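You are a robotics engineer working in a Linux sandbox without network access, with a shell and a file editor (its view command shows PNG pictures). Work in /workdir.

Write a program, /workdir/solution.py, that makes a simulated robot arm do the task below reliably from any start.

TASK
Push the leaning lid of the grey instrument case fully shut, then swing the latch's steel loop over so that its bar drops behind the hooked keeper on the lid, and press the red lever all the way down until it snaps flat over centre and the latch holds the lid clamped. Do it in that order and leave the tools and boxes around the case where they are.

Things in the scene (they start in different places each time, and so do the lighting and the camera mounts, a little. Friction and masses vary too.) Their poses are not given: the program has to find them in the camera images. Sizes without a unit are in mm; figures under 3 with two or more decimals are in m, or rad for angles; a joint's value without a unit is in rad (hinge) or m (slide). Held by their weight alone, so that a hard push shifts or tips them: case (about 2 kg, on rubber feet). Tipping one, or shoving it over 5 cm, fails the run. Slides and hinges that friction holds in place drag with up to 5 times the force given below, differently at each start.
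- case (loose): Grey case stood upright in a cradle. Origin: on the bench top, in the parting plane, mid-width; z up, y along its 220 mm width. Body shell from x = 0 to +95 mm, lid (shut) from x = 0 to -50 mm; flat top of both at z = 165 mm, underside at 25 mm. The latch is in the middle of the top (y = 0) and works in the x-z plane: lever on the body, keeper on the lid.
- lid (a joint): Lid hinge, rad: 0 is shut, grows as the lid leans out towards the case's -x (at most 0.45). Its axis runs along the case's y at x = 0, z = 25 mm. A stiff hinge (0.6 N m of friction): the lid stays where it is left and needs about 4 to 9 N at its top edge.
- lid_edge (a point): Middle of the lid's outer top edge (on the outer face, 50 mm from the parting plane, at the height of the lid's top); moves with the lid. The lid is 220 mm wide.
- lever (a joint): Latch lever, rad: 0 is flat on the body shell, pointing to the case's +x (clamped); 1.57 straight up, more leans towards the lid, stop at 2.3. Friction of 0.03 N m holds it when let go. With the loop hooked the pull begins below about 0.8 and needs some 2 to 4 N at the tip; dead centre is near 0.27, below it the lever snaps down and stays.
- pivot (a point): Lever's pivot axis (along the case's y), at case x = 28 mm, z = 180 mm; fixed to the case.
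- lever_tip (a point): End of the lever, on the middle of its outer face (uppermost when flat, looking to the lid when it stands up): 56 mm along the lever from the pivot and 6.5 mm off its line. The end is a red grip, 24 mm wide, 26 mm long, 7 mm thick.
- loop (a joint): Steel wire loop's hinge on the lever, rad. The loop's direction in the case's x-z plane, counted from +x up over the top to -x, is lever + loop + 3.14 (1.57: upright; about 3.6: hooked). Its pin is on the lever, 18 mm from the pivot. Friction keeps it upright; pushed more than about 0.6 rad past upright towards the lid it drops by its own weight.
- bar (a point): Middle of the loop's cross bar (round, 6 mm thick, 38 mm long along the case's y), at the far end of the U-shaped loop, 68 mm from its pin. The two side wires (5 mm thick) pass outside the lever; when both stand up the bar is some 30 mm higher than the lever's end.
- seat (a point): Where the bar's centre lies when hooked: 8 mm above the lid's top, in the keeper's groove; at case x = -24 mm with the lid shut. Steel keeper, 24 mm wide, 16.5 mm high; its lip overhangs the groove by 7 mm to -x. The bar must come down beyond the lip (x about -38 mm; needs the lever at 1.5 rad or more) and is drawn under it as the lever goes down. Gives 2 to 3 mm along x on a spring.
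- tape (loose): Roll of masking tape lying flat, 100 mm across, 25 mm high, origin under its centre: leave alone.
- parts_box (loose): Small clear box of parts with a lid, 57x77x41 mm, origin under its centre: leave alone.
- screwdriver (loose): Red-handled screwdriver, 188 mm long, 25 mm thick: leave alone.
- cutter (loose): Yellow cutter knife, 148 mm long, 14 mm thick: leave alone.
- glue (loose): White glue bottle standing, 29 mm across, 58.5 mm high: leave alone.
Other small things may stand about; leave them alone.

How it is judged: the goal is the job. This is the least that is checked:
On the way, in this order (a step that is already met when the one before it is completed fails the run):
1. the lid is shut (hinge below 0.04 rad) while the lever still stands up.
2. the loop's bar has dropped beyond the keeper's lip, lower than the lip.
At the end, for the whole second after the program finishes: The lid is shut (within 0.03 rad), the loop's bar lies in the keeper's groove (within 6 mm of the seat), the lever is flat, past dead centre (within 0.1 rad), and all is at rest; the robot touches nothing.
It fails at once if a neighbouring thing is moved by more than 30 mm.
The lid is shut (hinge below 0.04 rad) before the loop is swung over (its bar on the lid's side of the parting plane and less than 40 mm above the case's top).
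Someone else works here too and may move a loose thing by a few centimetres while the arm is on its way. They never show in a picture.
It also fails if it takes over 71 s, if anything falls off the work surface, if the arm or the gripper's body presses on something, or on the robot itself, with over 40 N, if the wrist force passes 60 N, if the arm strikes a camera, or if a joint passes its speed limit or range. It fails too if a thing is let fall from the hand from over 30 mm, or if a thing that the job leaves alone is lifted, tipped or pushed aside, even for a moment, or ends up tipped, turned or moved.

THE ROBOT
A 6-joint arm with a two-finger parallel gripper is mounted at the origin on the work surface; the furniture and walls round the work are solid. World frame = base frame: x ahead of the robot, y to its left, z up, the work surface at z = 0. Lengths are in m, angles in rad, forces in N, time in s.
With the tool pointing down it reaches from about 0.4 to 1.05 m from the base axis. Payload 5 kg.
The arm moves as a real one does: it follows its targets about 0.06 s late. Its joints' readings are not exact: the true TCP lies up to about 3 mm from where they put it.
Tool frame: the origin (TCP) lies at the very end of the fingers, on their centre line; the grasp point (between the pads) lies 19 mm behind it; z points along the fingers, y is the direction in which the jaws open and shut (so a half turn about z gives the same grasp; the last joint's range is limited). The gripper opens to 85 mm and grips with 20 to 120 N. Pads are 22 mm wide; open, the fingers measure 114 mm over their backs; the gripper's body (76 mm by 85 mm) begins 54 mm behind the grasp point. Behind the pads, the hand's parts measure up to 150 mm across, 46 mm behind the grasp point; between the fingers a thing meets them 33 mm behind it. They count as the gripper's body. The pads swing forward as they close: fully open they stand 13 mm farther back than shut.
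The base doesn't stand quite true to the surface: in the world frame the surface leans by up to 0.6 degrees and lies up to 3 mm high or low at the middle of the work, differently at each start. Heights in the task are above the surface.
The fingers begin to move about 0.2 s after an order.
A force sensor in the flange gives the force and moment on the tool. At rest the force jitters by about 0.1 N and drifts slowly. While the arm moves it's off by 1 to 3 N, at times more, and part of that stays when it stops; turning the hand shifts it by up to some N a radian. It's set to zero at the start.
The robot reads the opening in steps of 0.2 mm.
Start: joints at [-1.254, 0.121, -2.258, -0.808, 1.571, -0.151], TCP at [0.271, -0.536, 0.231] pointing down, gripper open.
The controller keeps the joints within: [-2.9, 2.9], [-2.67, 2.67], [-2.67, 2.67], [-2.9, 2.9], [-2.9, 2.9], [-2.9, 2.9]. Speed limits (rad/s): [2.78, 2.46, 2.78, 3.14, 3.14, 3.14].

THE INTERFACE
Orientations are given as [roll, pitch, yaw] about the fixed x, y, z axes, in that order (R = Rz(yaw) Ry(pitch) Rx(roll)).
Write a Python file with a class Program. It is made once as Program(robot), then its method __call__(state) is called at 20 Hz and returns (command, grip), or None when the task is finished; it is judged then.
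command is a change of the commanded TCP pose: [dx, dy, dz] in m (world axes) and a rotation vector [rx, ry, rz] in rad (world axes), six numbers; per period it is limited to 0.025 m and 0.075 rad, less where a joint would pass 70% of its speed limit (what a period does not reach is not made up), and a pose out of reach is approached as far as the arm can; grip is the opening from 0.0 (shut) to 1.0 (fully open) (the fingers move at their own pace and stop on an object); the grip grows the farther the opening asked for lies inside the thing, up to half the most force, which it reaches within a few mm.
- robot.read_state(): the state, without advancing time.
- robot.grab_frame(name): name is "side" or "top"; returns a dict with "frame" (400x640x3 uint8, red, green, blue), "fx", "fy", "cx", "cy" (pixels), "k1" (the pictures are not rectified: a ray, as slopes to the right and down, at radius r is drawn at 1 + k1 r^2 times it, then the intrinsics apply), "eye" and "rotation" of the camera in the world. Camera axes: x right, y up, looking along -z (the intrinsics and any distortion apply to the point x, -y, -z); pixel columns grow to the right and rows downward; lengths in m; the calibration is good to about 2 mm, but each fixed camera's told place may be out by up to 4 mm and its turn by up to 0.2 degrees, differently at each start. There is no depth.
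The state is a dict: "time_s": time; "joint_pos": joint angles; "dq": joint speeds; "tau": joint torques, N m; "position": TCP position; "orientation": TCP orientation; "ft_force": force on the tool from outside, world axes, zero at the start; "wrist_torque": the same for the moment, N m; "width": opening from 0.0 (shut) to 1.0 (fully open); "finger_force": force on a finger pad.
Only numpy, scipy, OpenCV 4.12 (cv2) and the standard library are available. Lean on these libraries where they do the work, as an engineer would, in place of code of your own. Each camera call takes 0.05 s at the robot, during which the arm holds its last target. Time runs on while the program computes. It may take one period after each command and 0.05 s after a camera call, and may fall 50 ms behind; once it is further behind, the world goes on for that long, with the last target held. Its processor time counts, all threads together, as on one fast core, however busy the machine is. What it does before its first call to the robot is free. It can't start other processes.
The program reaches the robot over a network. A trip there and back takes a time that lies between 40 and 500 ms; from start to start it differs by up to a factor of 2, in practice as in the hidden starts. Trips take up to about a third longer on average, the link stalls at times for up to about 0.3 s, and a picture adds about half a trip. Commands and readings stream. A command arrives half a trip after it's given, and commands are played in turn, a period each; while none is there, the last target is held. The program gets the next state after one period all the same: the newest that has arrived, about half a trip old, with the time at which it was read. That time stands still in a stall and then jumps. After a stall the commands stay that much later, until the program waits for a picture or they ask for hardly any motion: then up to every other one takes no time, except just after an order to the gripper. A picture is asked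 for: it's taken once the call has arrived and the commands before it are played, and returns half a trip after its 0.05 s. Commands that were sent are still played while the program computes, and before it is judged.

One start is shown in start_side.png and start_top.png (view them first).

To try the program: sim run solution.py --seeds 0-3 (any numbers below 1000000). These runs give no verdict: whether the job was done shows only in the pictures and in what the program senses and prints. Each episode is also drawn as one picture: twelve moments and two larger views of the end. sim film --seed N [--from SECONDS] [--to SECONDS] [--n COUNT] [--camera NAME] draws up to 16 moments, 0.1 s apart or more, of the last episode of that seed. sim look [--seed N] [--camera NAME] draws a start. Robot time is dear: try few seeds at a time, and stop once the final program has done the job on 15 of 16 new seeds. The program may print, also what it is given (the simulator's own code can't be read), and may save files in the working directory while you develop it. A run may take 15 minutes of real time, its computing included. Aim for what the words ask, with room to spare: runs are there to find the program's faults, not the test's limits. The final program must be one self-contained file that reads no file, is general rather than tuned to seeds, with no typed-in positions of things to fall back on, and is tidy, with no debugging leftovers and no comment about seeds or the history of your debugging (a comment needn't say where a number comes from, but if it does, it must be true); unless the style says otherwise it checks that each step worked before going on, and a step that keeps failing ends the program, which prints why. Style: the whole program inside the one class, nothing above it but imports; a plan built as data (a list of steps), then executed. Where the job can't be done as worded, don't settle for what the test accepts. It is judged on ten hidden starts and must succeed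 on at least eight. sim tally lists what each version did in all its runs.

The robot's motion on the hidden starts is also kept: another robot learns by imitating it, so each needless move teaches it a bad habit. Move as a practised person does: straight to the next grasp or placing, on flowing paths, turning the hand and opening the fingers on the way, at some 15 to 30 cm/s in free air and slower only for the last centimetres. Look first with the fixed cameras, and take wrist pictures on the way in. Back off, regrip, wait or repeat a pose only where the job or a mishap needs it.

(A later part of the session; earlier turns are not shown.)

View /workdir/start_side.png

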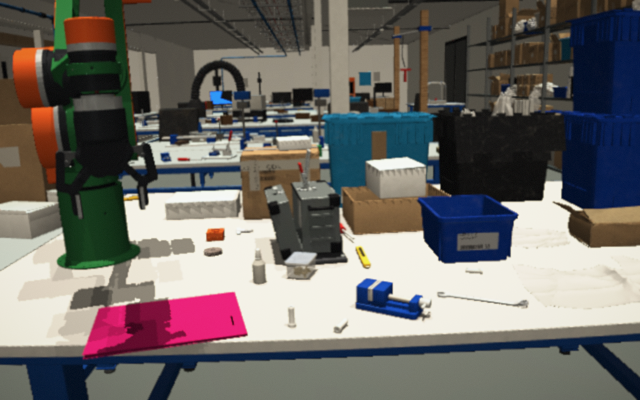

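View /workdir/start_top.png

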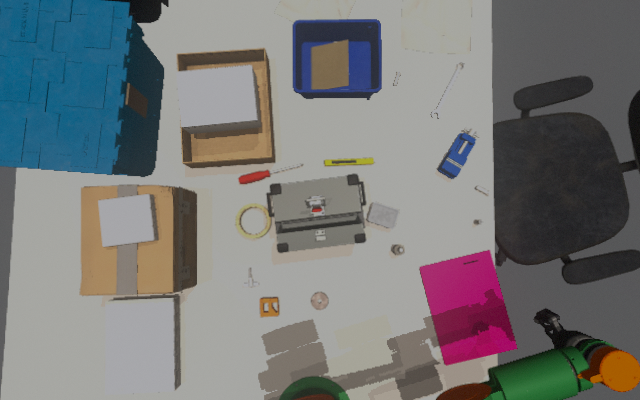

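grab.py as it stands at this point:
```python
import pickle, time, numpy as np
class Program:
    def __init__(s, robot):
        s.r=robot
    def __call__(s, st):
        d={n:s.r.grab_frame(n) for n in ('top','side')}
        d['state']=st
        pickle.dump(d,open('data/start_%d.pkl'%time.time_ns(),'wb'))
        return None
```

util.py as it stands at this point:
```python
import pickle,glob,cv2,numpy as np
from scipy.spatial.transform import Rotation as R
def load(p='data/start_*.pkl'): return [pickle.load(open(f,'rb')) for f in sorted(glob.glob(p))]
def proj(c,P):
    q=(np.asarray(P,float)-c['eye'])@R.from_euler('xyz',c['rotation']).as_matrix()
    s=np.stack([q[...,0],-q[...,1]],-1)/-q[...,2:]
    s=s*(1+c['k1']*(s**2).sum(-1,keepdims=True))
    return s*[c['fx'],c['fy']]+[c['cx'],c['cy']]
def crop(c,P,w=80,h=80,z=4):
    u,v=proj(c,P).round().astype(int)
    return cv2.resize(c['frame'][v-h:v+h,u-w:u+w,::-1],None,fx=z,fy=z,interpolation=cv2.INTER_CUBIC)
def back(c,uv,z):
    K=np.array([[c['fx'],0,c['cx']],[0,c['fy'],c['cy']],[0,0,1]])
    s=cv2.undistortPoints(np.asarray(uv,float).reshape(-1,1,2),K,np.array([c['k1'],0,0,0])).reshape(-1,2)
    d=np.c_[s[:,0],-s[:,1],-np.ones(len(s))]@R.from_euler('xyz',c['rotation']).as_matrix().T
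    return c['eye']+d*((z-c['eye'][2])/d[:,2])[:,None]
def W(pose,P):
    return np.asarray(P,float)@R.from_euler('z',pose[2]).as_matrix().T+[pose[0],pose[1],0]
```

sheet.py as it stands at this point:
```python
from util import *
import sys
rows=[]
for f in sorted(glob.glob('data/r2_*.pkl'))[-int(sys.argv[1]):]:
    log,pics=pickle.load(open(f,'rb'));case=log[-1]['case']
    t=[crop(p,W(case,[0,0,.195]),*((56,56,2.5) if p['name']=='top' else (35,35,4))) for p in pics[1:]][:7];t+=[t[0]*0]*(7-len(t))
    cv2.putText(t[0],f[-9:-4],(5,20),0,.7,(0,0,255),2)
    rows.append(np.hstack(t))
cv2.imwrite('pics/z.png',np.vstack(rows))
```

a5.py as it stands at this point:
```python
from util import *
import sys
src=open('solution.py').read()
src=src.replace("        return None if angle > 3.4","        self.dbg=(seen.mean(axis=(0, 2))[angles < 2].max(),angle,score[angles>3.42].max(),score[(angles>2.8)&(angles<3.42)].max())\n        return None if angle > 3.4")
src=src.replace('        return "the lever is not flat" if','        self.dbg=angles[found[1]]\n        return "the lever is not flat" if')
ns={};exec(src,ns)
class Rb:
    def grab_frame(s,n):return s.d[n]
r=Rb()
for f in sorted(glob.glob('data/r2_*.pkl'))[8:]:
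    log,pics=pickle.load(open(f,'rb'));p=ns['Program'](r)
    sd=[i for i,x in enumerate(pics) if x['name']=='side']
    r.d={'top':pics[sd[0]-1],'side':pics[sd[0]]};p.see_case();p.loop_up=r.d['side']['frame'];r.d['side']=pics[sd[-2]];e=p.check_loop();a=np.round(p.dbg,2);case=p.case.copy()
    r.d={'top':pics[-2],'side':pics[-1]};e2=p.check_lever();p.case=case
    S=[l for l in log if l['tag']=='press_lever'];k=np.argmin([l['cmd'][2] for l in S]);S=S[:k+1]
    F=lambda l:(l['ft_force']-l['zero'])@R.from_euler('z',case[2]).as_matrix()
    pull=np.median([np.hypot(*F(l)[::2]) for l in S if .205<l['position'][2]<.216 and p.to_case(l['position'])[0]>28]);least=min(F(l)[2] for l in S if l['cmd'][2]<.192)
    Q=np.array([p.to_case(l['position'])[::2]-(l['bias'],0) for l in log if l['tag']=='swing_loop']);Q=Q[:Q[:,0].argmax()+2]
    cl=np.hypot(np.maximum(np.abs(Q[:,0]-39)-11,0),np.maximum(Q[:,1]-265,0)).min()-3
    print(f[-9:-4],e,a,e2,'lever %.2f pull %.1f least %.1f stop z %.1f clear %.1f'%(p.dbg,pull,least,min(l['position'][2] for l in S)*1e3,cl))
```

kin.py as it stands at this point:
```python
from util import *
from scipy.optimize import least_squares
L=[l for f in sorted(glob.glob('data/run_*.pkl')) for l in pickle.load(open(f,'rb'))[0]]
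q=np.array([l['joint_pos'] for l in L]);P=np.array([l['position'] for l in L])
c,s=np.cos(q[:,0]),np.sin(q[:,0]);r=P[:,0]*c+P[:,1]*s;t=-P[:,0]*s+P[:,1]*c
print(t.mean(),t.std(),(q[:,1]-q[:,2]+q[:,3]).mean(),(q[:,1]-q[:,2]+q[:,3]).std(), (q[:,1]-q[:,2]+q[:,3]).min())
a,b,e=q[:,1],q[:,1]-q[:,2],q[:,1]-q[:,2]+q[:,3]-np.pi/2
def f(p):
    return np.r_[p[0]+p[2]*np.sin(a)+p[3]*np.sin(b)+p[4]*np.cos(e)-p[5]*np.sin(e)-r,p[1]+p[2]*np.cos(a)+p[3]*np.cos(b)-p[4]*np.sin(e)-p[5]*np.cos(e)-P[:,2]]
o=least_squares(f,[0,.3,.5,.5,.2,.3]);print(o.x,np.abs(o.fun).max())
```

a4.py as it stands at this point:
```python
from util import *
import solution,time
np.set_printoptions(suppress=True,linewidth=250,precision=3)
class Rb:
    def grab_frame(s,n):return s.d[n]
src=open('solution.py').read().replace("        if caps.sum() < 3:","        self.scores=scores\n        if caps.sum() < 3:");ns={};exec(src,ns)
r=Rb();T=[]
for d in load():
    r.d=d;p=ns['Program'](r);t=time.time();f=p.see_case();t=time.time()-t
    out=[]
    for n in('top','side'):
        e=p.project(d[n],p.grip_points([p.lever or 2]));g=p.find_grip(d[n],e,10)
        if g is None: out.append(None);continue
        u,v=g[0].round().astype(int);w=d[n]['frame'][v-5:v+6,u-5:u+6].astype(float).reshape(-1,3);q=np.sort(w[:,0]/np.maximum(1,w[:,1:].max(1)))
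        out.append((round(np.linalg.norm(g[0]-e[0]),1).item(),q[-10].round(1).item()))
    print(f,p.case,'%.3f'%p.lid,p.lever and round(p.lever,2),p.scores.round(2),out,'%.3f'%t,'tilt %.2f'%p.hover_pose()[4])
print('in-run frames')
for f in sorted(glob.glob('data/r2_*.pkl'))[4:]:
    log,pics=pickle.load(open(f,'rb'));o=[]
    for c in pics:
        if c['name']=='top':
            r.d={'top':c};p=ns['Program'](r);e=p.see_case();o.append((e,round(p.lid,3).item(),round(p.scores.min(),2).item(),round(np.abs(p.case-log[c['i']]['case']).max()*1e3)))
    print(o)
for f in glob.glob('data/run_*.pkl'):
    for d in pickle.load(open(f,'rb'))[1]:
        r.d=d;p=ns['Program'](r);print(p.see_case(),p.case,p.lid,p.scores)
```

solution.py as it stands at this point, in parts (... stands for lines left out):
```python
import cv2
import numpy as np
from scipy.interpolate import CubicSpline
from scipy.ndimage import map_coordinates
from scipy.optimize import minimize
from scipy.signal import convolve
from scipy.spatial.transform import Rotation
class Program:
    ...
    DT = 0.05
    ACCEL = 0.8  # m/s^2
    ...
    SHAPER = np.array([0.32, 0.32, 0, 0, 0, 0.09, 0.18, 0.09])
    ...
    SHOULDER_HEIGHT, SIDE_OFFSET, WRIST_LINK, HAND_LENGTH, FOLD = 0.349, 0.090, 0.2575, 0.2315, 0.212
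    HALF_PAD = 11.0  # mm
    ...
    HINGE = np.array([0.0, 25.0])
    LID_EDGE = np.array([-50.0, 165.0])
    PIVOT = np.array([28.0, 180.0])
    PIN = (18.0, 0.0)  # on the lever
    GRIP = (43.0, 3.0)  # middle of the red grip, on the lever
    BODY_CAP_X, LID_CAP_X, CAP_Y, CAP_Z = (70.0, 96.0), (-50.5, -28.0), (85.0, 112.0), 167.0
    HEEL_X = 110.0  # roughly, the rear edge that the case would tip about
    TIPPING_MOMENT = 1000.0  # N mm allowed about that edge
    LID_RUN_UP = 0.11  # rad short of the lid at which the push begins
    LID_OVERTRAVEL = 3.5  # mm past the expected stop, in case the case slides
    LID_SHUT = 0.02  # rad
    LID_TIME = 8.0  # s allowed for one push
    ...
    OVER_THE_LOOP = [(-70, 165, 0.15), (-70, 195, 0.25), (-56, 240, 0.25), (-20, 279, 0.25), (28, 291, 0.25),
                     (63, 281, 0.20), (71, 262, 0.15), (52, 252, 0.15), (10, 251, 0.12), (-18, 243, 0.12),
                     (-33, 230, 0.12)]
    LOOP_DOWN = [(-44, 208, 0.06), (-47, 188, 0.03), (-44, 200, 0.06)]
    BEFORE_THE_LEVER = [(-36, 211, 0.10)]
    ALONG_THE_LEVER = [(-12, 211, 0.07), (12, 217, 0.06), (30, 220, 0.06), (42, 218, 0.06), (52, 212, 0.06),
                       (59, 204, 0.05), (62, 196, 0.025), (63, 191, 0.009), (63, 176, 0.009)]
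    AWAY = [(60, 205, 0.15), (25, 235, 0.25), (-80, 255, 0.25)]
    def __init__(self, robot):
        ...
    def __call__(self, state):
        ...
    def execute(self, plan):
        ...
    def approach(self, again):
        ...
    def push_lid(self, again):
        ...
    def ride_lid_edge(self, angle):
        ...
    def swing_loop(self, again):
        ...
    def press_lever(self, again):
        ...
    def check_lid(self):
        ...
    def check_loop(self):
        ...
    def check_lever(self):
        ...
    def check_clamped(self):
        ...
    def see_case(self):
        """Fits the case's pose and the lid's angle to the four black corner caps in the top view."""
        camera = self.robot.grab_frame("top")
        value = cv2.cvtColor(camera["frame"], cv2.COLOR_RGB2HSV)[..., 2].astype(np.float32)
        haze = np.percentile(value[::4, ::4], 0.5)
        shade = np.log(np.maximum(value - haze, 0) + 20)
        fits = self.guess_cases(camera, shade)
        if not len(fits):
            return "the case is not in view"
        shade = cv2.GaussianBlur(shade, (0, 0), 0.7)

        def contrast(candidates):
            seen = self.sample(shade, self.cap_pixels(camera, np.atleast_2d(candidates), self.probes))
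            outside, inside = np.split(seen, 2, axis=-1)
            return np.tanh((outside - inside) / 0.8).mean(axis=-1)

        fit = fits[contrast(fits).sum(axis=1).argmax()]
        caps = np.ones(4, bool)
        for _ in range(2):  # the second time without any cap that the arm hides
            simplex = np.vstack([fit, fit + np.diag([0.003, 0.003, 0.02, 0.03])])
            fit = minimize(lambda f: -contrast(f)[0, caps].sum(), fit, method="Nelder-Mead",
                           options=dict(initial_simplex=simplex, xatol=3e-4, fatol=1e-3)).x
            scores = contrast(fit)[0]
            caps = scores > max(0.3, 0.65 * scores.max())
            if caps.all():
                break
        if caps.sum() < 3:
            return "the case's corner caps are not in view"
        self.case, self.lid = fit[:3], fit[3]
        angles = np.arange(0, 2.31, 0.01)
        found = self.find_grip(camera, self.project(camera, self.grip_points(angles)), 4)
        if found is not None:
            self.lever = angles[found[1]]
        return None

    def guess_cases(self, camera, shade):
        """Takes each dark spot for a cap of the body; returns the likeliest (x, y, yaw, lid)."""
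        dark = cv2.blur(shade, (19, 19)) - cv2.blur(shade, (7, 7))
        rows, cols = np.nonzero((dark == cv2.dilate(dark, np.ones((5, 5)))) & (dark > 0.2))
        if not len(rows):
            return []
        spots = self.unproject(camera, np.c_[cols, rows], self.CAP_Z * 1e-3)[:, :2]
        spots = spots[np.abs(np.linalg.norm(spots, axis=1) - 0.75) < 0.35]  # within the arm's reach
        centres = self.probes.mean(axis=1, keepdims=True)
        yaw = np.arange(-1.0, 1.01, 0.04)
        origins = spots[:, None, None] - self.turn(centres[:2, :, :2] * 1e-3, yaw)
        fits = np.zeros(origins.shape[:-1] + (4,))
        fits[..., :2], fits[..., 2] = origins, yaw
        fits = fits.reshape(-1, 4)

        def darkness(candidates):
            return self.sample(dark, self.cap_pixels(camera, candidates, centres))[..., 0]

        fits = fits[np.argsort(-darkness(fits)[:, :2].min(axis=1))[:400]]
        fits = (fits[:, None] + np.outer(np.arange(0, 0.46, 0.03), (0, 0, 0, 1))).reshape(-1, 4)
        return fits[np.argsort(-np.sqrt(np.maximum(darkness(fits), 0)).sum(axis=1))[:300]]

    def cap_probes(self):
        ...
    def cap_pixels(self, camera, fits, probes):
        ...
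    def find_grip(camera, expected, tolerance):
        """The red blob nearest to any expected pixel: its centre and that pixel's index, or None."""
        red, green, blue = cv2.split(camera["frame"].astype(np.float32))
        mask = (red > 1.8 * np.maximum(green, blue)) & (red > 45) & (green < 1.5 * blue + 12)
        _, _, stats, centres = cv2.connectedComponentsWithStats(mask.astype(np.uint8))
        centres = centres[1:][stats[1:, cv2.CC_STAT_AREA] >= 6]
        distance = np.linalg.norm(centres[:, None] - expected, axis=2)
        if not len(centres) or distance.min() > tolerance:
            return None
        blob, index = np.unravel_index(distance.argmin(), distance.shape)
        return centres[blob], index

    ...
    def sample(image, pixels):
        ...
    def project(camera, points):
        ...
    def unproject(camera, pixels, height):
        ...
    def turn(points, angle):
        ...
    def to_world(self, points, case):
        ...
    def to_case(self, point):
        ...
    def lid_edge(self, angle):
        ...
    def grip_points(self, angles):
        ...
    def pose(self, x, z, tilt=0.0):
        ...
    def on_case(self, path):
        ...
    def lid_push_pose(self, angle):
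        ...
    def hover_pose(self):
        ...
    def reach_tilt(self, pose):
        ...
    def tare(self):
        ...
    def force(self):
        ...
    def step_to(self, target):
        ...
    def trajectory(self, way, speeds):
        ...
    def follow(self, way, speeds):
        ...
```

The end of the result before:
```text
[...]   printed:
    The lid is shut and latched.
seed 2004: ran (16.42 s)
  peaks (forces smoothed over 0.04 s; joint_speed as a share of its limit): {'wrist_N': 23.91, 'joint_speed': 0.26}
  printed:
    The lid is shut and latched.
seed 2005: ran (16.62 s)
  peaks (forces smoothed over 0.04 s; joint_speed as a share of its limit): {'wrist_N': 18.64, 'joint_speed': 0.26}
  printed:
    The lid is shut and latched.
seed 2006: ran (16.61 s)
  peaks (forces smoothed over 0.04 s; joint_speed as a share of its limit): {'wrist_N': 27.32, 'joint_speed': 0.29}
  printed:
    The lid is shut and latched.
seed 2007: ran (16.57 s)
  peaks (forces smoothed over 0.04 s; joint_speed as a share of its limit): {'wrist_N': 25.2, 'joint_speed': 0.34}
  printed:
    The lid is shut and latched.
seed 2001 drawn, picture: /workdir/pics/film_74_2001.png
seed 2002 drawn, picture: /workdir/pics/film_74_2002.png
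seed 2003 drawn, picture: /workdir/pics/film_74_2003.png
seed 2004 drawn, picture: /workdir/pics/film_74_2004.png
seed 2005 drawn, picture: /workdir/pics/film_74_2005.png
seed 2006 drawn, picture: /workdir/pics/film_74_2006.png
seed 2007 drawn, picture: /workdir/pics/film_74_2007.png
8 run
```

```bash
cd /workdir; sim run grab.py --seeds 2000 | tail -1; python3 -c "
from util import *
d=load()[-1];f=lambda n:cv2.resize(d[n]['frame'][...,::-1],None,fx=1.5,fy=1.5)
cv2.imwrite('pics/z.png',np.vstack([np.hstack([f('top'),f('side')]),np.hstack([crop(d[n],[.57,-.04,.16],80,60,6) for n in ('top','side')])]))"; python3 a4.py 2>&1| sed -n 32,36p
```

View /workdir/pics/z.png

```text
1 run
None [0.559 0.028 0.234] 0.165 1.94 [0.91 0.91 0.94 0.92] [(0.3, 7.3), (2.9, 4.0)] 0.044 tilt 0.05
Traceback (most recent call last):
  File "/workdir/a4.py", line 12, in <module>
    e=p.project(d[n],p.grip_points([p.lever or 2]));g=p.find_grip(d[n],e,10)
                     ~~~~~~~~~~~~~^^^^^^^^^^^^^^^^
```

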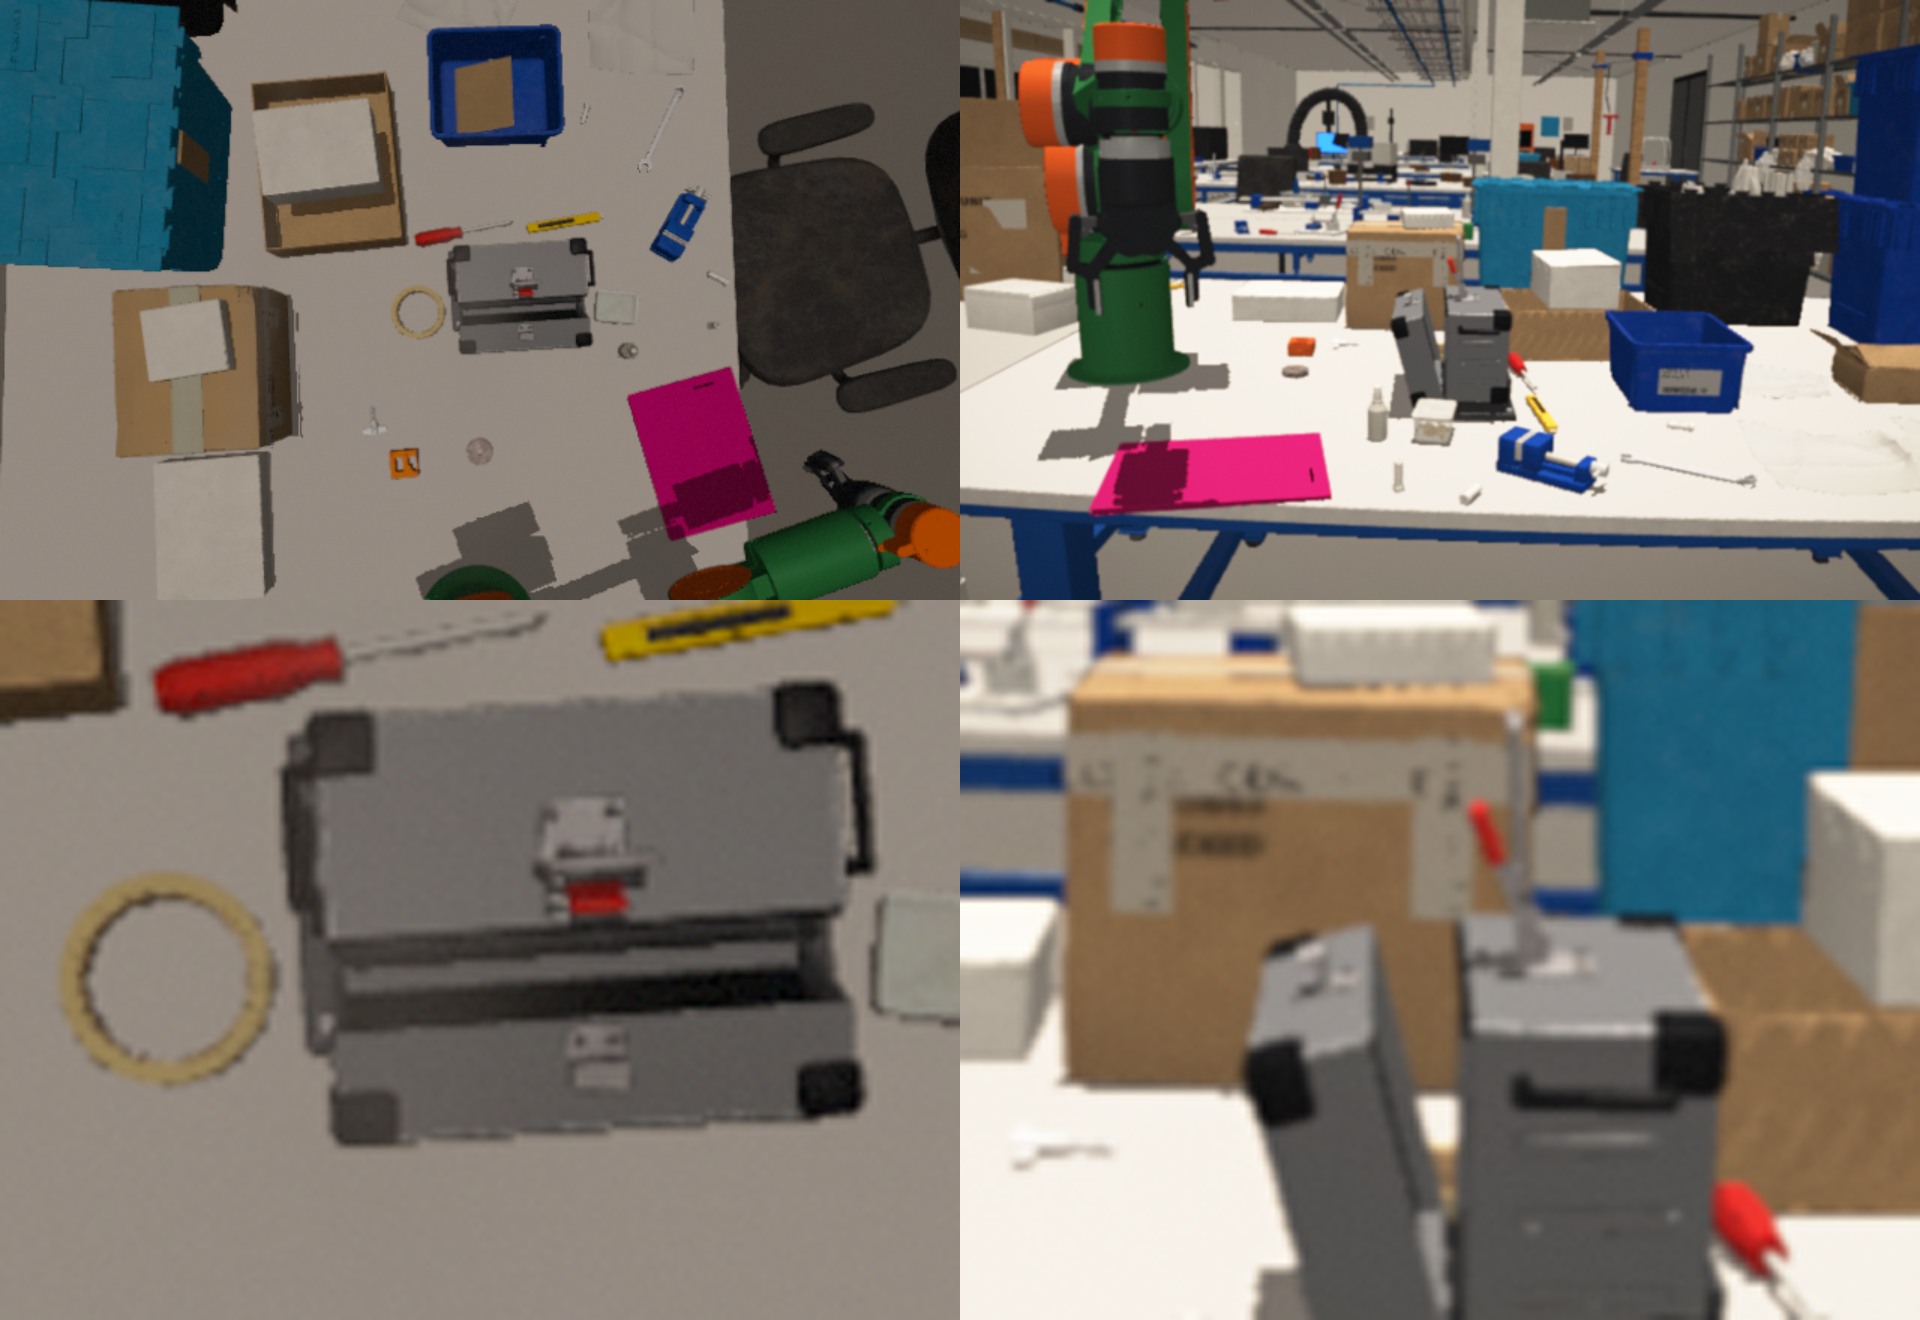

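```bash
cd /workdir; python3 - <<'E'
s=open('solution.py').read()
s=s.replace("def contrast(candidates):","def contrast(candidates, full=0.8):").replace("(outside - inside) / 0.8)","(outside - inside) / full)")
s=s.replace('''            scores = contrast(fit)[0]
            caps = scores > max(0.3, 0.65 * scores.max())
''','''            caps = contrast(fit, 0.1)[0] > 0.6  # darker nearly all round, however faint glare makes it
''')
s=s.replace('''        red, green, blue = cv2.split(camera["frame"].astype(np.float32))
        mask = (red > 1.8 * np.maximum(green, blue)) & (red > 45) & (green < 1.5 * blue + 12)
''','''        hue, saturation, value = cv2.split(cv2.cvtColor(camera["frame"], cv2.COLOR_RGB2HSV))
        mask = ((hue < 7) | (hue > 173)) & (saturation > 80) & (value > 45)
''')
open('solution.py','w').write(s)
E
cat > a6.py <<'E'
from util import *
np.set_printoptions(suppress=True,linewidth=250,precision=3)
src=open('solution.py').read().replace("        if caps.sum() < 3:","        self.scores=contrast(fit,.1)[0]\n        if caps.sum() < 3:");ns={};exec(src,ns)
class Rb:
    def grab_frame(s,n):return s.d[n]
r=Rb();rng=np.random.default_rng(0)
F=load()
for f in sorted(glob.glob('data/r2_*.pkl'))[8:]:
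    pics=pickle.load(open(f,'rb'))[1];i=[i for i,x in enumerate(pics) if x['name']=='side'][0];F.append({'top':pics[i-1],'side':pics[i]})
def smudge(c,ctr,a):
    y,x=np.mgrid[:400,:640];u=ctr+rng.uniform(-60,60,2);w=np.exp(-((x-u[0])**2+(y-u[1])**2)/(2*rng.uniform(30,90)**2))[...,None]
    f=c['frame'].astype('f4');f=f*(1-w)+w*cv2.GaussianBlur(f,(0,0),rng.uniform(.3,1.3));g=cv2.GaussianBlur(f,(0,0),20)*.5+.5*np.median(f,(0,1))*1.2
    return dict(c,frame=np.clip(f*(1-a*w)+a*w*g,0,255).astype('u1'))
def run(d):
    r.d=d;p=ns['Program'](r);e=p.see_case()
    if e or p.lever is None: return p,e or 'nolever',None
    x=p.project(d['side'],p.grip_points([p.lever]));g=p.find_grip(d['side'],x,10)
    return p,(None if g else 'noside'),g and g[0]-x[0]
base=[run(d) for d in F]
print([b[1] for b in base if b[1]],'min score',np.sort([b[0].scores.min() for b in base])[:6],'shift',np.max([np.hypot(*b[2]) for b in base]),base[32][0].case,base[32][0].scores)
for a in (.45,.6):
    bad=[];err=[]
    for k,(d,b) in enumerate(zip(F,base)):
        for _ in range(2):
            p,e,sh=run({n:smudge(d[n],proj(d[n],W(b[0].case,[0,0,.18])),a) for n in('top','side')})
            if e: bad.append((k,e))
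            else: err.append(np.abs(np.r_[p.case-b[0].case,p.lid-b[0].lid,p.lever-b[0].lever,sh-b[2]]))
    print(a,len(err),bad,np.max(err,0))
for f in glob.glob('data/run_*.pkl'):
    for d in pickle.load(open(f,'rb'))[1][4:8]:
        r.d=d;p=ns['Program'](r);print(p.see_case(),p.lid,p.scores)
E
python3 a6.py; python3 a5.py
```

```text
[] min score [0.882 0.911 0.923 0.924 0.936 0.952] shift 3.9731502037259285 [ 0.583 -0.085  0.041] [0.952 1.    0.997 1.   ]
0.45 90 [(7, 'nolever'), (7, 'nolever'), (8, "the case's corner caps are not in view"), (11, "the case's corner caps are not in view"), (20, "the case's corner caps are not in view"), (28, 'nolever'), (29, "the case's corner caps are not in view"), (30, "the case's corner caps are not in view"), (34, "the case's corner caps are not in view"), (39, "the case's corner caps are not in view"), (39, "the case's corner caps are not in view"), (40, "the case's corner caps are not in view"), (40, "the case's corner caps are not in view"), (44, "the case's corner caps are not in view"), (44, "the case's corner caps are not in view"), (48, "the case's corner caps are not in view"), (49, "the case's corner caps are not in view"), (53, "the case's corner caps are not in view")] [0.001 0.    0.002 0.005 0.03  0.869 0.854]
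0.6 52 [(0, "the case's corner caps are not in view"), (2, 'nolever'), (4, "the case's corner caps are not in view"), (5, "the case's corner caps are not in view"), (5, "the case's corner caps are not in view"), (6, 'nolever'), (8, "the case's corner caps are not in view"), (9, "the case's corner caps are not in view"), (9, "the case's corner caps are not in view"), (10, 'noside'), (10, 'noside'), (11, "the case's corner caps are not in view"), (11, "the case's corner caps are not in view"), (13, 'nolever'), (13, "the case's corner caps are not in view"), (15, "the case's corner caps are not in view"), (17, "the case's corner caps are not in view"), (19, 'nolever'), (20, "the case's corner caps are not in view"), (20, "the case's corner caps are not in view"), (21, "the case's corner caps are not in view"), (22, "the case's corner caps are not in view"), (23, "the case's corner caps are not in view"), (23, 'nolever'), (24, "the case's corner caps are not in view"), (26, "the case's corner caps are not in view"), (27, "the case's corner caps are not in view"), (28, 'nolever'), (28, 'nolever'), (29, 'nolever'), (30, "the case's corner caps are not in view"), (30, "the case's corner caps are not in view"), (32, "the case's corner caps are not in view"), (33, "the case's corner caps are not in view"), (33, "the case's corner caps are not in view"), (36, "the case's corner caps are not in view"), (37, "the case's corner caps are not in view"), (38, "the case's corner caps are not in view"), (39, "the case's corner caps are not in view"), (40, "the case's corner caps are not in view"), (41, "the case's corner caps are not in view"), (42, "the case's corner caps are not in view"), (43, "the case's corner caps are not in view"), (44, "the case's corner caps are not in view"), (44, "the case's corner caps are not in view"), (45, "the case's corner caps are not in view"), (47, "the case's corner caps are not in view"), (47, "the case's corner caps are not in view"), (48, "the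 case's corner caps are not in view"), (49, "the case's corner caps are not in view"), (50, "the case's corner caps are not in view"), (50, "the case's corner caps are not in view"), (51, "the case's corner caps are not in view"), (51, "the case's corner caps are not in view"), (53, "the case's corner caps are not in view"), (53, "the case's corner caps are not in view")] [0.001 0.    0.003 0.006 0.03  0.769 0.81 ]
None 0.18123220731586598 [ 1.     1.    -0.049  1.   ]
None 0.1891311308023234 [1. 1. 1. 1.]
None 0.19035820287980626 [1. 1. 1. 1.]
None 0.1911470407029409 [ 1.     1.    -0.119  1.   ]
32895 None [32.27  3.6  39.04 14.35] None lever -0.04 pull 5.7 least -0.6 stop z 188.1 clear 1.6
15722 None [47.79  3.6  41.74 13.71] None lever -0.03 pull 4.8 least 0.1 stop z 187.9 clear 1.9
77148 None [89.83  3.6  42.95  5.35] None lever -0.06 pull 5.9 least -0.0 stop z 186.7 clear 2.9
89357 None [45.5   3.55 40.77  4.17] None lever -0.01 pull 4.7 least -0.8 stop z 185.0 clear 2.0
02624 None [45.6   3.55 50.23  7.28] None lever -0.05 pull 5.6 least -0.6 stop z 185.3 clear 2.9
54782 None [78.98  3.65 64.19 22.02] None lever -0.06 pull 5.1 least -0.7 stop z 184.1 clear 3.3
62858 None [26.59  3.55 45.93  3.46] None lever -0.04 pull 6.7 least -0.8 stop z 187.4 clear 3.0
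35753 None [45.08  3.6  46.95  6.14] None lever -0.03 pull 5.7 least -0.3 stop z 187.7 clear 2.4
18870 None [41.77  3.6  50.31  3.97] None lever -0.01 pull 4.8 least 0.2 stop z 184.7 clear 1.1
69574 None [44.19  3.6  52.76  5.63] None lever -0.02 pull 5.1 least -0.8 stop z 182.6 clear 2.6
27988 None [70.22  3.6  68.69  4.58] None lever -0.02 pull 4.6 least -0.5 stop z 184.1 clear 1.2
58304 None [46.16  3.6  65.09  6.41] None lever -0.04 pull 5.3 least -0.7 stop z 187.7 clear 2.4
46842 None [34.89  3.55 72.31  4.61] None lever -0.12 pull 6.7 least 0.1 stop z 184.2 clear 2.5
55043 None [29.79  3.6  68.25  4.07] None lever 0.02 pull 5.1 least -0.9 stop z 182.7 clear 2.3
78772 None [57.89  3.6  52.39 10.35] None lever -0.03 pull 5.4 least -0.4 stop z 184.3 clear 3.2
59957 None [44.03  3.7  48.78  2.92] None lever -0.01 pull 4.6 least -0.3 stop z 184.7 clear 1.2
56281 None [47.23  3.6  68.13  7.29] None lever -0.04 pull 5.0 least 0.1 stop z 187.4 clear 23.4
21302 None [33.88  3.45 38.92 33.2 ] None lever -0.12 pull 3.5 least 1.8 stop z 183.8 clear 3.0
39006 None [87.34  3.55 42.91  3.73] None lever -0.04 pull 5.8 least -0.4 stop z 184.3 clear 9.0
05607 None [37.99  3.6  86.55  3.84] None lever -0.07 pull 4.6 least -0.2 stop z 184.5 clear 11.0
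96607 None [89.46  3.55 86.93  4.79] None lever -0.02 pull 5.0 least -0.2 stop z 185.4 clear 11.0
```

```bash
cd /workdir; python3 - <<'E'
s=open('solution.py').read()
s=s.replace("haze = np.percentile(value[::4, ::4], 0.5)","haze = cv2.blur(cv2.erode(value, np.ones((45, 45))), (21, 21))  # the darkest level nearby")
s=s.replace("saturation > 80","saturation > 55")
s=s.replace("fit = fits[contrast(fits).sum(axis=1).argmax()]","fit = fits[contrast(fits, 0.2).sum(axis=1).argmax()]")
open('solution.py','w').write(s)
E
sed -i "s/bad.append((k,e))/bad.append((k,e[:7]))/" a6.py; python3 a6.py;  python3 a4.py | tail -42 | cut -c1-200 | sed 's/\(\.[0-9][0-9]\)[0-9]\{8,\}/\1/g' | head -34
```

```text
[] min score [0.914 0.92  0.924 0.933 0.957 0.962] shift 4.018532054883259 [ 0.583 -0.084  0.042] [0.957 1.    1.    1.   ]
0.45 105 [(22, 'the cas'), (51, 'the cas'), (53, 'nolever')] [0.001 0.    0.002 0.003 0.03  0.634 0.642]
0.6 98 [(9, 'nolever'), (22, 'the cas'), (22, 'the cas'), (26, 'the cas'), (28, 'the cas'), (33, 'the cas'), (37, 'the cas'), (51, 'the cas'), (51, 'the cas'), (53, 'nolever')] [0.    0.    0.002 0.004 0.08  1.166 0.985]
the case's corner caps are not in view None [0.163 0.339 0.266 0.514]
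None 0.1895740607840305 [1. 1. 1. 1.]
None 0.19054580372817415 [1. 1. 1. 1.]
the case's corner caps are not in view None [0.077 0.307 0.153 0.465]
Traceback (most recent call last):
  File "/workdir/a4.py", line 9, in <module>
    r.d=d;p=ns['Program'](r);t=time.time();f=p.see_case();t=time.time()-t
                                             ~~~~~~~~~~^^
  File "<string>", line 259, in see_case
NameError: name 'scores' is not defined
```

```bash
cd /workdir; python3 - <<'E'
s=open('solution.py').read()
s=s.replace('''        dark = cv2.blur(shade, (19, 19)) - cv2.blur(shade, (7, 7))
''','''        patch = cv2.blur(shade, (5, 5))
        flanks = [np.roll(patch, step, (0, 1)) + np.roll(patch, np.negative(step), (0, 1))
                  for step in ((0, 9), (9, 0), (7, 7), (7, -7))]
        dark = np.min(flanks, axis=0) / 2 - patch  # darker in every direction, unlike a line or an edge
''')
s=s.replace("(dark > 0.2))","(dark > 0.15))").replace("[:400]]","[:600]]")
open('solution.py','w').write(s)
E
sed -i 's/self.scores=scores/self.scores=contrast(fit,.1)[0]/' a4.py; python3 a6.py;  python3 a4.py | tail -42 | sed 's/\(\.[0-9][0-9]\)[0-9]\{8,\}/\1/g'| cut -c1-200  | sed -n '1,33p'
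```

```text
[] min score [0.914 0.92  0.924 0.933 0.958 0.961] shift 4.019122748743051 [ 0.583 -0.084  0.042] [0.958 1.    1.    1.   ]
0.45 107 [(53, 'nolever')] [0.001 0.    0.002 0.004 0.03  0.63  0.645]
0.6 107 [(53, 'nolever')] [0.001 0.    0.002 0.005 0.08  1.13  0.981]
None 0.18173320281526117 [1.    1.    0.011 1.   ]
None 0.18928978793760945 [1. 1. 1. 1.]
None 0.1907115547451741 [1. 1. 1. 1.]
None 0.19131661835937094 [1.    1.    0.028 1.   ]
None [ 0.599 -0.101  0.104] 0.159 1.78 [1. 1. 1. 1.] [(0.5, 5.9), (2.3, 3.8)] 0.042 tilt 0.00
None [ 0.562 -0.065 -0.123] 0.302 2.01 [1. 1. 1. 1.] [(0.2, 10.4), (3.0, 5.0)] 0.042 tilt 0.10
None [ 0.598 -0.122  0.139] 0.321 1.96 [0.93 1.   1.   1.  ] [(0.2, 10.6), (2.5, 3.8)] 0.045 tilt 0.00
None [ 0.553 -0.097  0.215] 0.205 1.89 [1. 1. 1. 1.] [(0.5, 3.3), (1.0, 4.1)] 0.045 tilt 0.04
None [ 0.593 -0.098 -0.262] 0.198 2.06 [1. 1. 1. 1.] [(0.3, 2.9), (3.2, 5.9)] 0.045 tilt 0.00
None [0.559 0.028 0.233] 0.162 1.93 [1. 1. 1. 1.] [(0.3, 7.3), (3.0, 4.0)] 0.049 tilt 0.05
None [ 0.583 -0.084  0.042] 0.262 1.99 [0.96 1.   1.   1.  ] [(0.2, 5.3), (2.8, 4.2)] 0.049 tilt 0.00
in-run frames
[(None, 0.151, 0.97, 0), (None, 0.152, 0.98, 0), (None, 0.004, 1.0, 0), (None, 0.002, 1.0, 0), (None, 0.001, 1.0, 0)]
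[(None, 0.207, 1.0, 0), (None, 0.207, 1.0, 0), (None, 0.002, 1.0, 0), (None, 0.002, 1.0, 0), (None, 0.002, 1.0, 0)]
[(None, 0.319, 0.92, 0), (None, 0.32, 0.94, 0), (None, 0.001, 0.94, 0), (None, 0.001, 0.95, 0), (None, -0.003, 0.95, 0)]
[(None, 0.338, 1.0, 0), (None, 0.337, 1.0, 0), (None, 0.013, 1.0, 0), (None, 0.012, 1.0, 0), (None, 0.001, 1.0, 0)]
[(None, 0.253, 1.0, 0), (None, 0.253, 1.0, 0), (None, -0.004, 1.0, 0), (None, -0.005, 1.0, 0)]
[(None, 0.218, 1.0, 0), (None, 0.218, 1.0, 0), (None, 0.007, 1.0, 0), (None, 0.006, 1.0, 1)]
[(None, 0.219, 1.0, 0), (None, 0.218, 1.0, 0), (None, 0.003, 1.0, 0), (None, -0.001, 1.0, 0)]
[(None, 0.331, 1.0, 0), (None, 0.331, 1.0, 0), (None, 0.163, 1.0, 0), (None, 0.164, 1.0, 0), (None, -0.005, 1.0, 0), (None, -0.009, 1.0, 0)]
[(None, 0.144, 1.0, 0), (None, 0.145, 1.0, 0), (None, 0.011, 1.0, 0), (None, 0.005, 1.0, 0)]
[(None, 0.323, 1.0, 0), (None, 0.324, 1.0, 0), (None, 0.009, 1.0, 0), (None, 0.008, 1.0, 0)]
[(None, 0.183, 0.95, 0), (None, 0.184, 0.95, 0), (None, 0.001, 0.98, 0), (None, -0.003, 0.95, 0)]
[(None, 0.218, 1.0, 0), (None, 0.218, 1.0, 0), (None, 0.006, 1.0, 0), (None, 0.007, 1.0, 0)]
[(None, 0.331, 1.0, 0), (None, 0.331, 1.0, 0), (None, -0.004, 1.0, 0), (None, -0.008, 1.0, 0)]
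[(None, 0.206, 1.0, 0), (None, 0.204, 1.0, 0), (None, -0.004, 1.0, 0), (None, -0.003, 1.0, 1)]
[(None, 0.187, 1.0, 0), (None, 0.188, 1.0, 0), (None, 0.004, 1.0, 1), (None, 0.002, 1.0, 0)]
[(None, 0.218, 1.0, 0), (None, 0.218, 1.0, 0), (None, 0.007, 1.0, 0), (None, 0.006, 1.0, 0)]
[(None, 0.333, 1.0, 0), (None, 0.332, 1.0, 0), (None, 0.006, 1.0, 0), (None, 0.006, 1.0, 0)]
[(None, 0.319, 0.92, 0), (None, 0.32, 0.93, 0), (None, -0.002, 0.92, 0), (None, -0.004, 0.93, 0)]
[(None, 0.338, 1.0, 0), (None, 0.337, 1.0, 0), (None, 0.009, 1.0, 0), (None, 0.002, 1.0, 0)]
[(None, 0.331, 1.0, 35), (None, 0.331, 1.0, 35), (None, 0.331, 1.0, 0), (None, -0.007, 1.0, 0), (None, -0.008, 1.0, 0)]
[(None, 0.218, 1.0, 80), (None, 0.218, 1.0, 0), (None, 0.043, 1.0, 1), (None, 0.006, 1.0, 0), (None, 0.007, 1.0, 0), (None, 0.006, 1.0, 0)]
[(None, 0.333, 1.0, 0), (None, 0.332, 1.0, 0), (None, 0.161, 1.0, 0), (None, 0.159, 1.0, 1)]
[(None, 0.159, 1.0, 0), (None, 0.159, 1.0, 0), (None, 0.01, 1.0, 0), (None, 0.009, 1.0, 0)]
[(None, 0.29, 1.0, 0), (None, 0.29, 1.0, 0), (None, 0.004, 1.0, 0), (None, 0.005, 1.0, 0)]
[(None, 0.198, 1.0, 0), (None, 0.199, 1.0, 0), (None, 0.006, 0.98, 0), (None, 0.004, 0.97, 1)]
```

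```bash
cd /workdir; sim run solution.py --seeds 3000-3007 | tee f1.txt | grep -v drawn
```

```text
seed 3000: ran (16.02 s)
  peaks (forces smoothed over 0.04 s; joint_speed as a share of its limit): {'wrist_N': 32.3, 'joint_speed': 0.29}
  printed:
    The lid is shut and latched.
seed 3001: ran (15.97 s)
  peaks (forces smoothed over 0.04 s; joint_speed as a share of its limit): {'wrist_N': 26.36, 'joint_speed': 0.27}
  printed:
    The lid is shut and latched.
seed 3002: ran (15.7 s)
  peaks (forces smoothed over 0.04 s; joint_speed as a share of its limit): {'wrist_N': 26.33, 'joint_speed': 0.27}
  printed:
    The lid is shut and latched.
seed 3003: ran (16.66 s)
  peaks (forces smoothed over 0.04 s; joint_speed as a share of its limit): {'wrist_N': 30.24, 'joint_speed': 0.32}
  printed:
    The lid is shut and latched.
seed 3004: ran (16.44 s)
  peaks (forces smoothed over 0.04 s; joint_speed as a share of its limit): {'wrist_N': 26.67, 'joint_speed': 0.29}
  printed:
    The lid is shut and latched.
seed 3005: ran (16.08 s)
  peaks (forces smoothed over 0.04 s; joint_speed as a share of its limit): {'wrist_N': 25.67, 'joint_speed': 0.31}
  printed:
    The lid is shut and latched.
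seed 3006: ran (16.18 s)
  peaks (forces smoothed over 0.04 s; joint_speed as a share of its limit): {'wrist_N': 22.68, 'joint_speed': 0.32}
  printed:
    The lid is shut and latched.
seed 3007: ran (15.91 s)
  peaks (forces smoothed over 0.04 s; joint_speed as a share of its limit): {'wrist_N': 24.56, 'joint_speed': 0.28}
  printed:
    The lid is shut and latched.
8 run
```

```bash
cd /workdir; sim run solution.py --seeds 3008-3015 | tee f2.txt | grep -v drawn; python3 - <<'E'
import cv2,re,numpy as np
fs=re.findall(r'picture: (\S+)',open('f1.txt').read()+open('f2.txt').read());T=[]
for f in fs:
    im=cv2.imread(f);t=cv2.resize(im[825:1005,205:425],None,fx=2.15,fy=2.15,interpolation=cv2.INTER_CUBIC);cv2.putText(t,f[-8:-4],(5,22),0,.7,(0,0,255),2);T.append(t)
cv2.imwrite('pics/z.png',np.vstack([np.hstack(T[i:i+4]) for i in range(0,len(T),4)]))
E
sim tally | tail -30
```

View /workdir/pics/z.png

```text
seed 3008: ran (16.37 s)
  peaks (forces smoothed over 0.04 s; joint_speed as a share of its limit): {'wrist_N': 28.27, 'joint_speed': 0.3}
  printed:
    The lid is shut and latched.
seed 3009: ran (16.02 s)
  peaks (forces smoothed over 0.04 s; joint_speed as a share of its limit): {'wrist_N': 31.86, 'joint_speed': 0.28}
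  printed:
    The lid is shut and latched.
seed 3010: ran (15.79 s)
  peaks (forces smoothed over 0.04 s; joint_speed as a share of its limit): {'wrist_N': 25.21, 'joint_speed': 0.3}
  printed:
    The lid is shut and latched.
seed 3011: ran (15.61 s)
  peaks (forces smoothed over 0.04 s; joint_speed as a share of its limit): {'wrist_N': 29.81, 'joint_speed': 0.3}
  printed:
    The lid is shut and latched.
seed 3012: ran (15.43 s)
  peaks (forces smoothed over 0.04 s; joint_speed as a share of its limit): {'wrist_N': 25.96, 'joint_speed': 0.31}
  printed:
    The lid is shut and latched.
seed 3013: ran (16.73 s)
  peaks (forces smoothed over 0.04 s; joint_speed as a share of its limit): {'wrist_N': 24.57, 'joint_speed': 0.31}
  printed:
    The lid is shut and latched.
seed 3014: ran (15.65 s)
  peaks (forces smoothed over 0.04 s; joint_speed as a share of its limit): {'wrist_N': 23.32, 'joint_speed': 0.25}
  printed:
    The lid is shut and latched.
seed 3015: ran (16.36 s)
  peaks (forces smoothed over 0.04 s; joint_speed as a share of its limit): {'wrist_N': 30.56, 'joint_speed': 0.31}
  printed:
    The lid is shut and latched.
8 run
versions 1-5: 23 runs
version 6, grab.py: 25 runs, on seeds 100-123,2000; peak wrist force 0 N, highest fall 0 mm, largest shift of a thing to be left alone 0 mm
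version 7, dev.py: 6 runs, on seeds 5-6,112-115; peak wrist force 61 N, highest fall 0 mm, largest shift of a thing to be left alone 0 mm
version 8, dev.py: 1 runs, on seeds 115; peak wrist force 61 N, highest fall 0 mm, largest shift of a thing to be left alone 0 mm
version 9, dev.py: 4 runs, on seeds 1,3,6,115; peak wrist force 44 N, highest fall 0 mm, largest shift of a thing to be left alone 0 mm
version 10, fa.py: 1 runs, on seeds 6; peak wrist force 61 N, highest fall 0 mm, largest shift of a thing to be left alone 0 mm
version 11, fb.py: 1 runs, on seeds 5; peak wrist force 33 N, highest fall 0 mm, largest shift of a thing to be left alone 0 mm
version 12, fc.py: 1 runs, on seeds 7; peak wrist force 60 N, highest fall 2 mm, largest shift of a thing to be left alone 0 mm
version 13, fa.py: 1 runs, on seeds 6; peak wrist force 30 N, highest fall 0 mm, largest shift of a thing to be left alone 0 mm
version 14, fc.py: 1 runs, on seeds 115; peak wrist force 35 N, highest fall 0 mm, largest shift of a thing to be left alone 0 mm
version 15, dev.py: 3 runs, on seeds 107,119,122; peak wrist force 28 N, highest fall 0 mm, largest shift of a thing to be left alone 0 mm
version 16, solution.py: 8 runs, on seeds 2000-2007; peak wrist force 29 N, highest fall 0 mm, largest shift of a thing to be left alone 0 mm
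version 17, solution.py as it stands: 16 runs, on seeds 3000-3015; peak wrist force 32 N, highest fall 0 mm, largest shift of a thing to be left alone 0 mm
```

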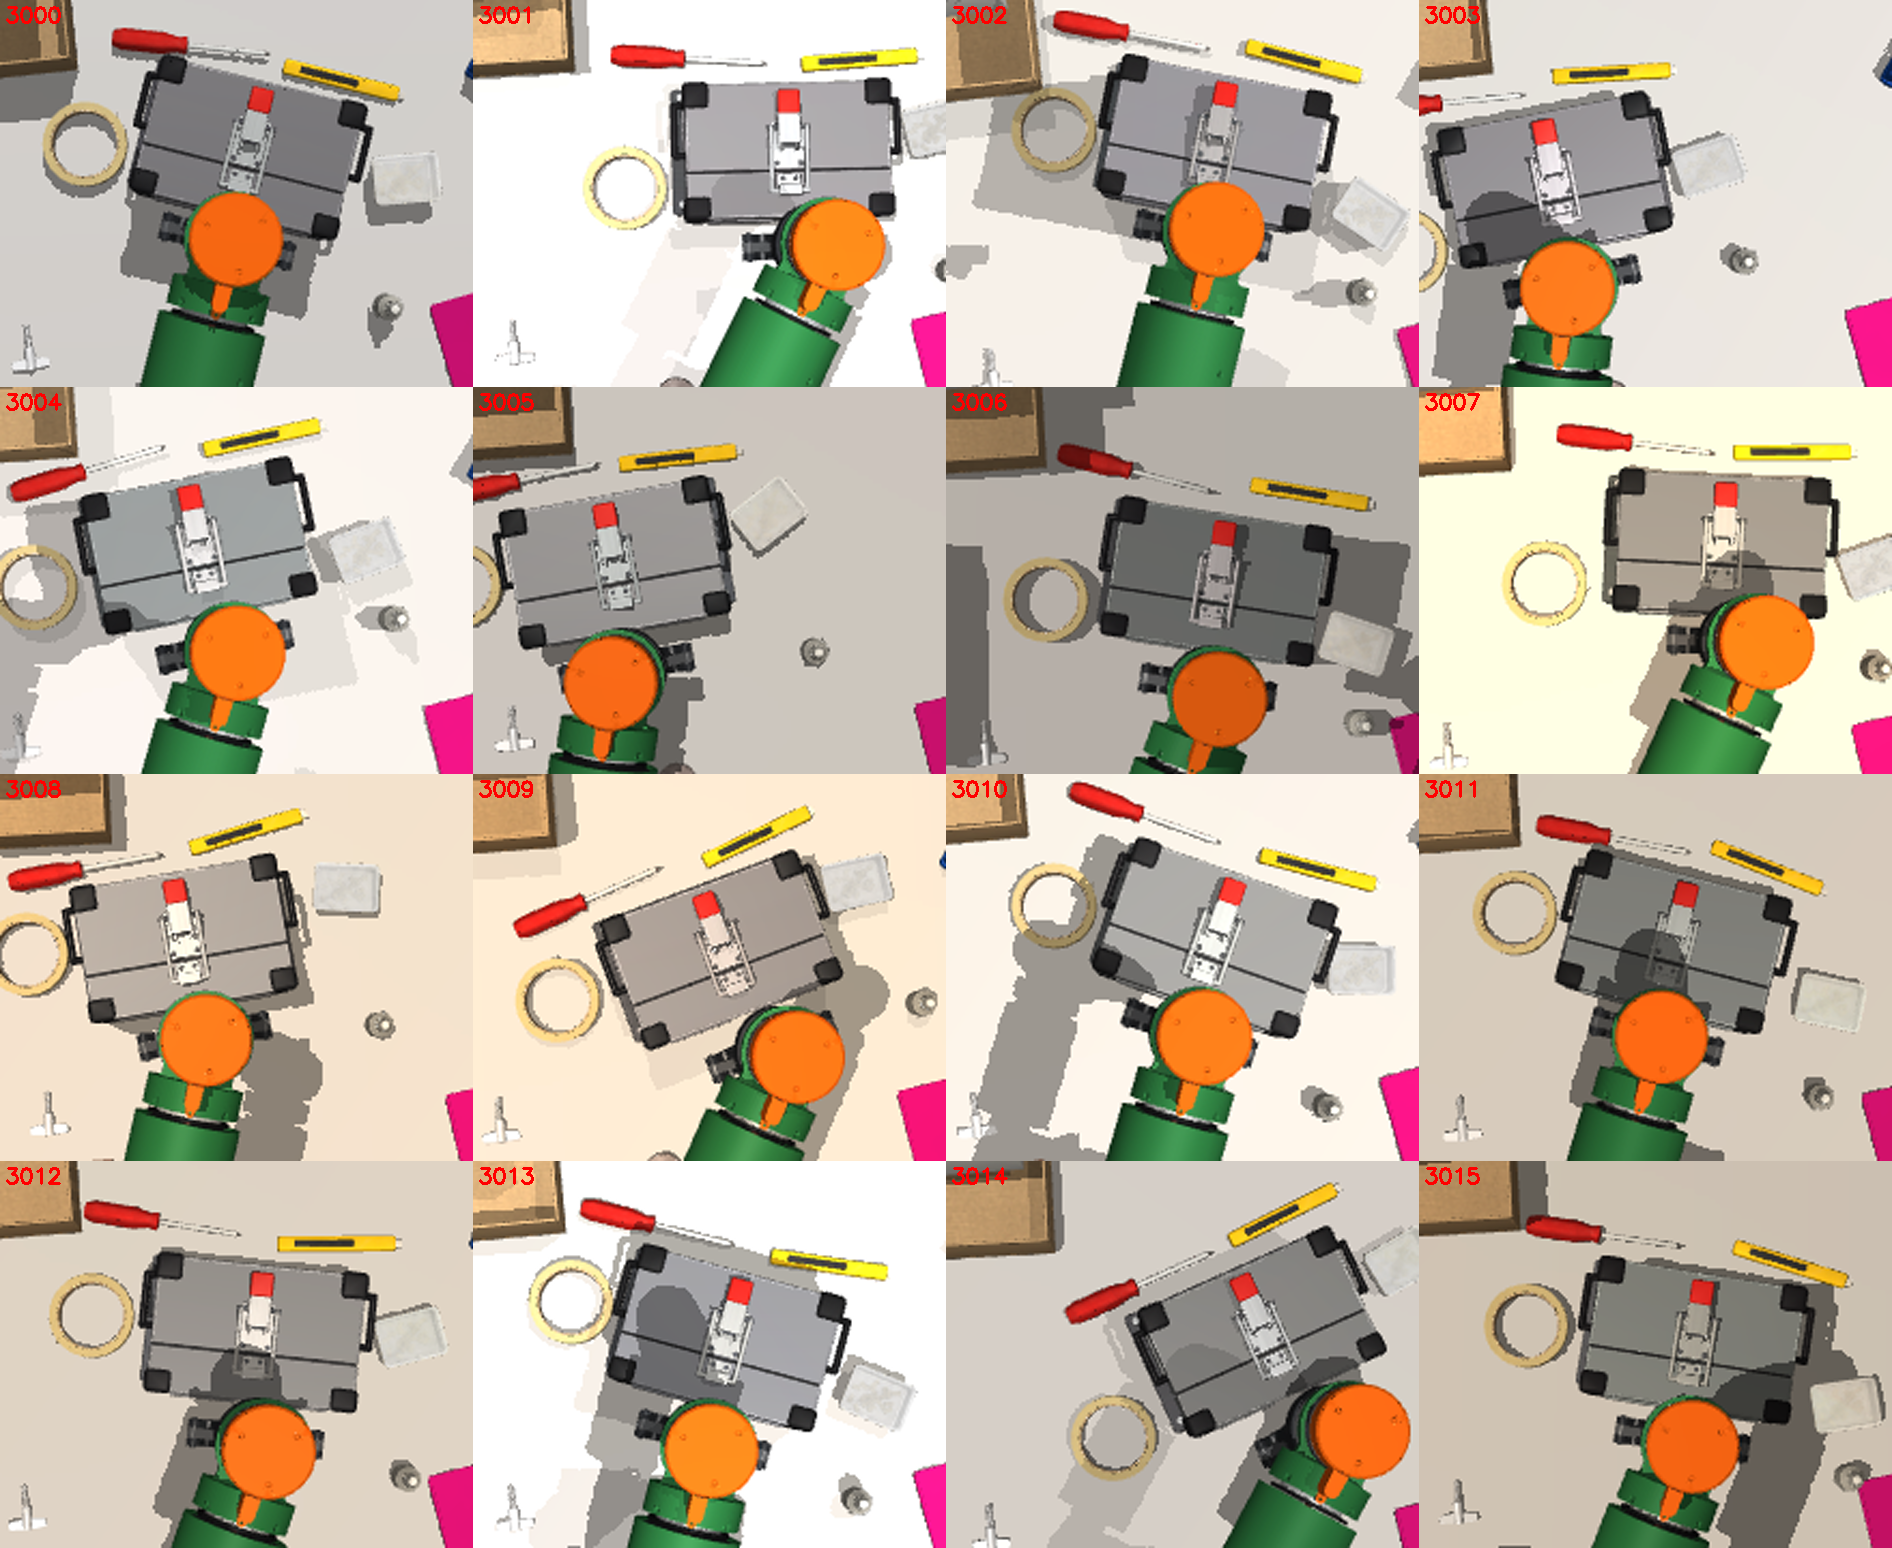

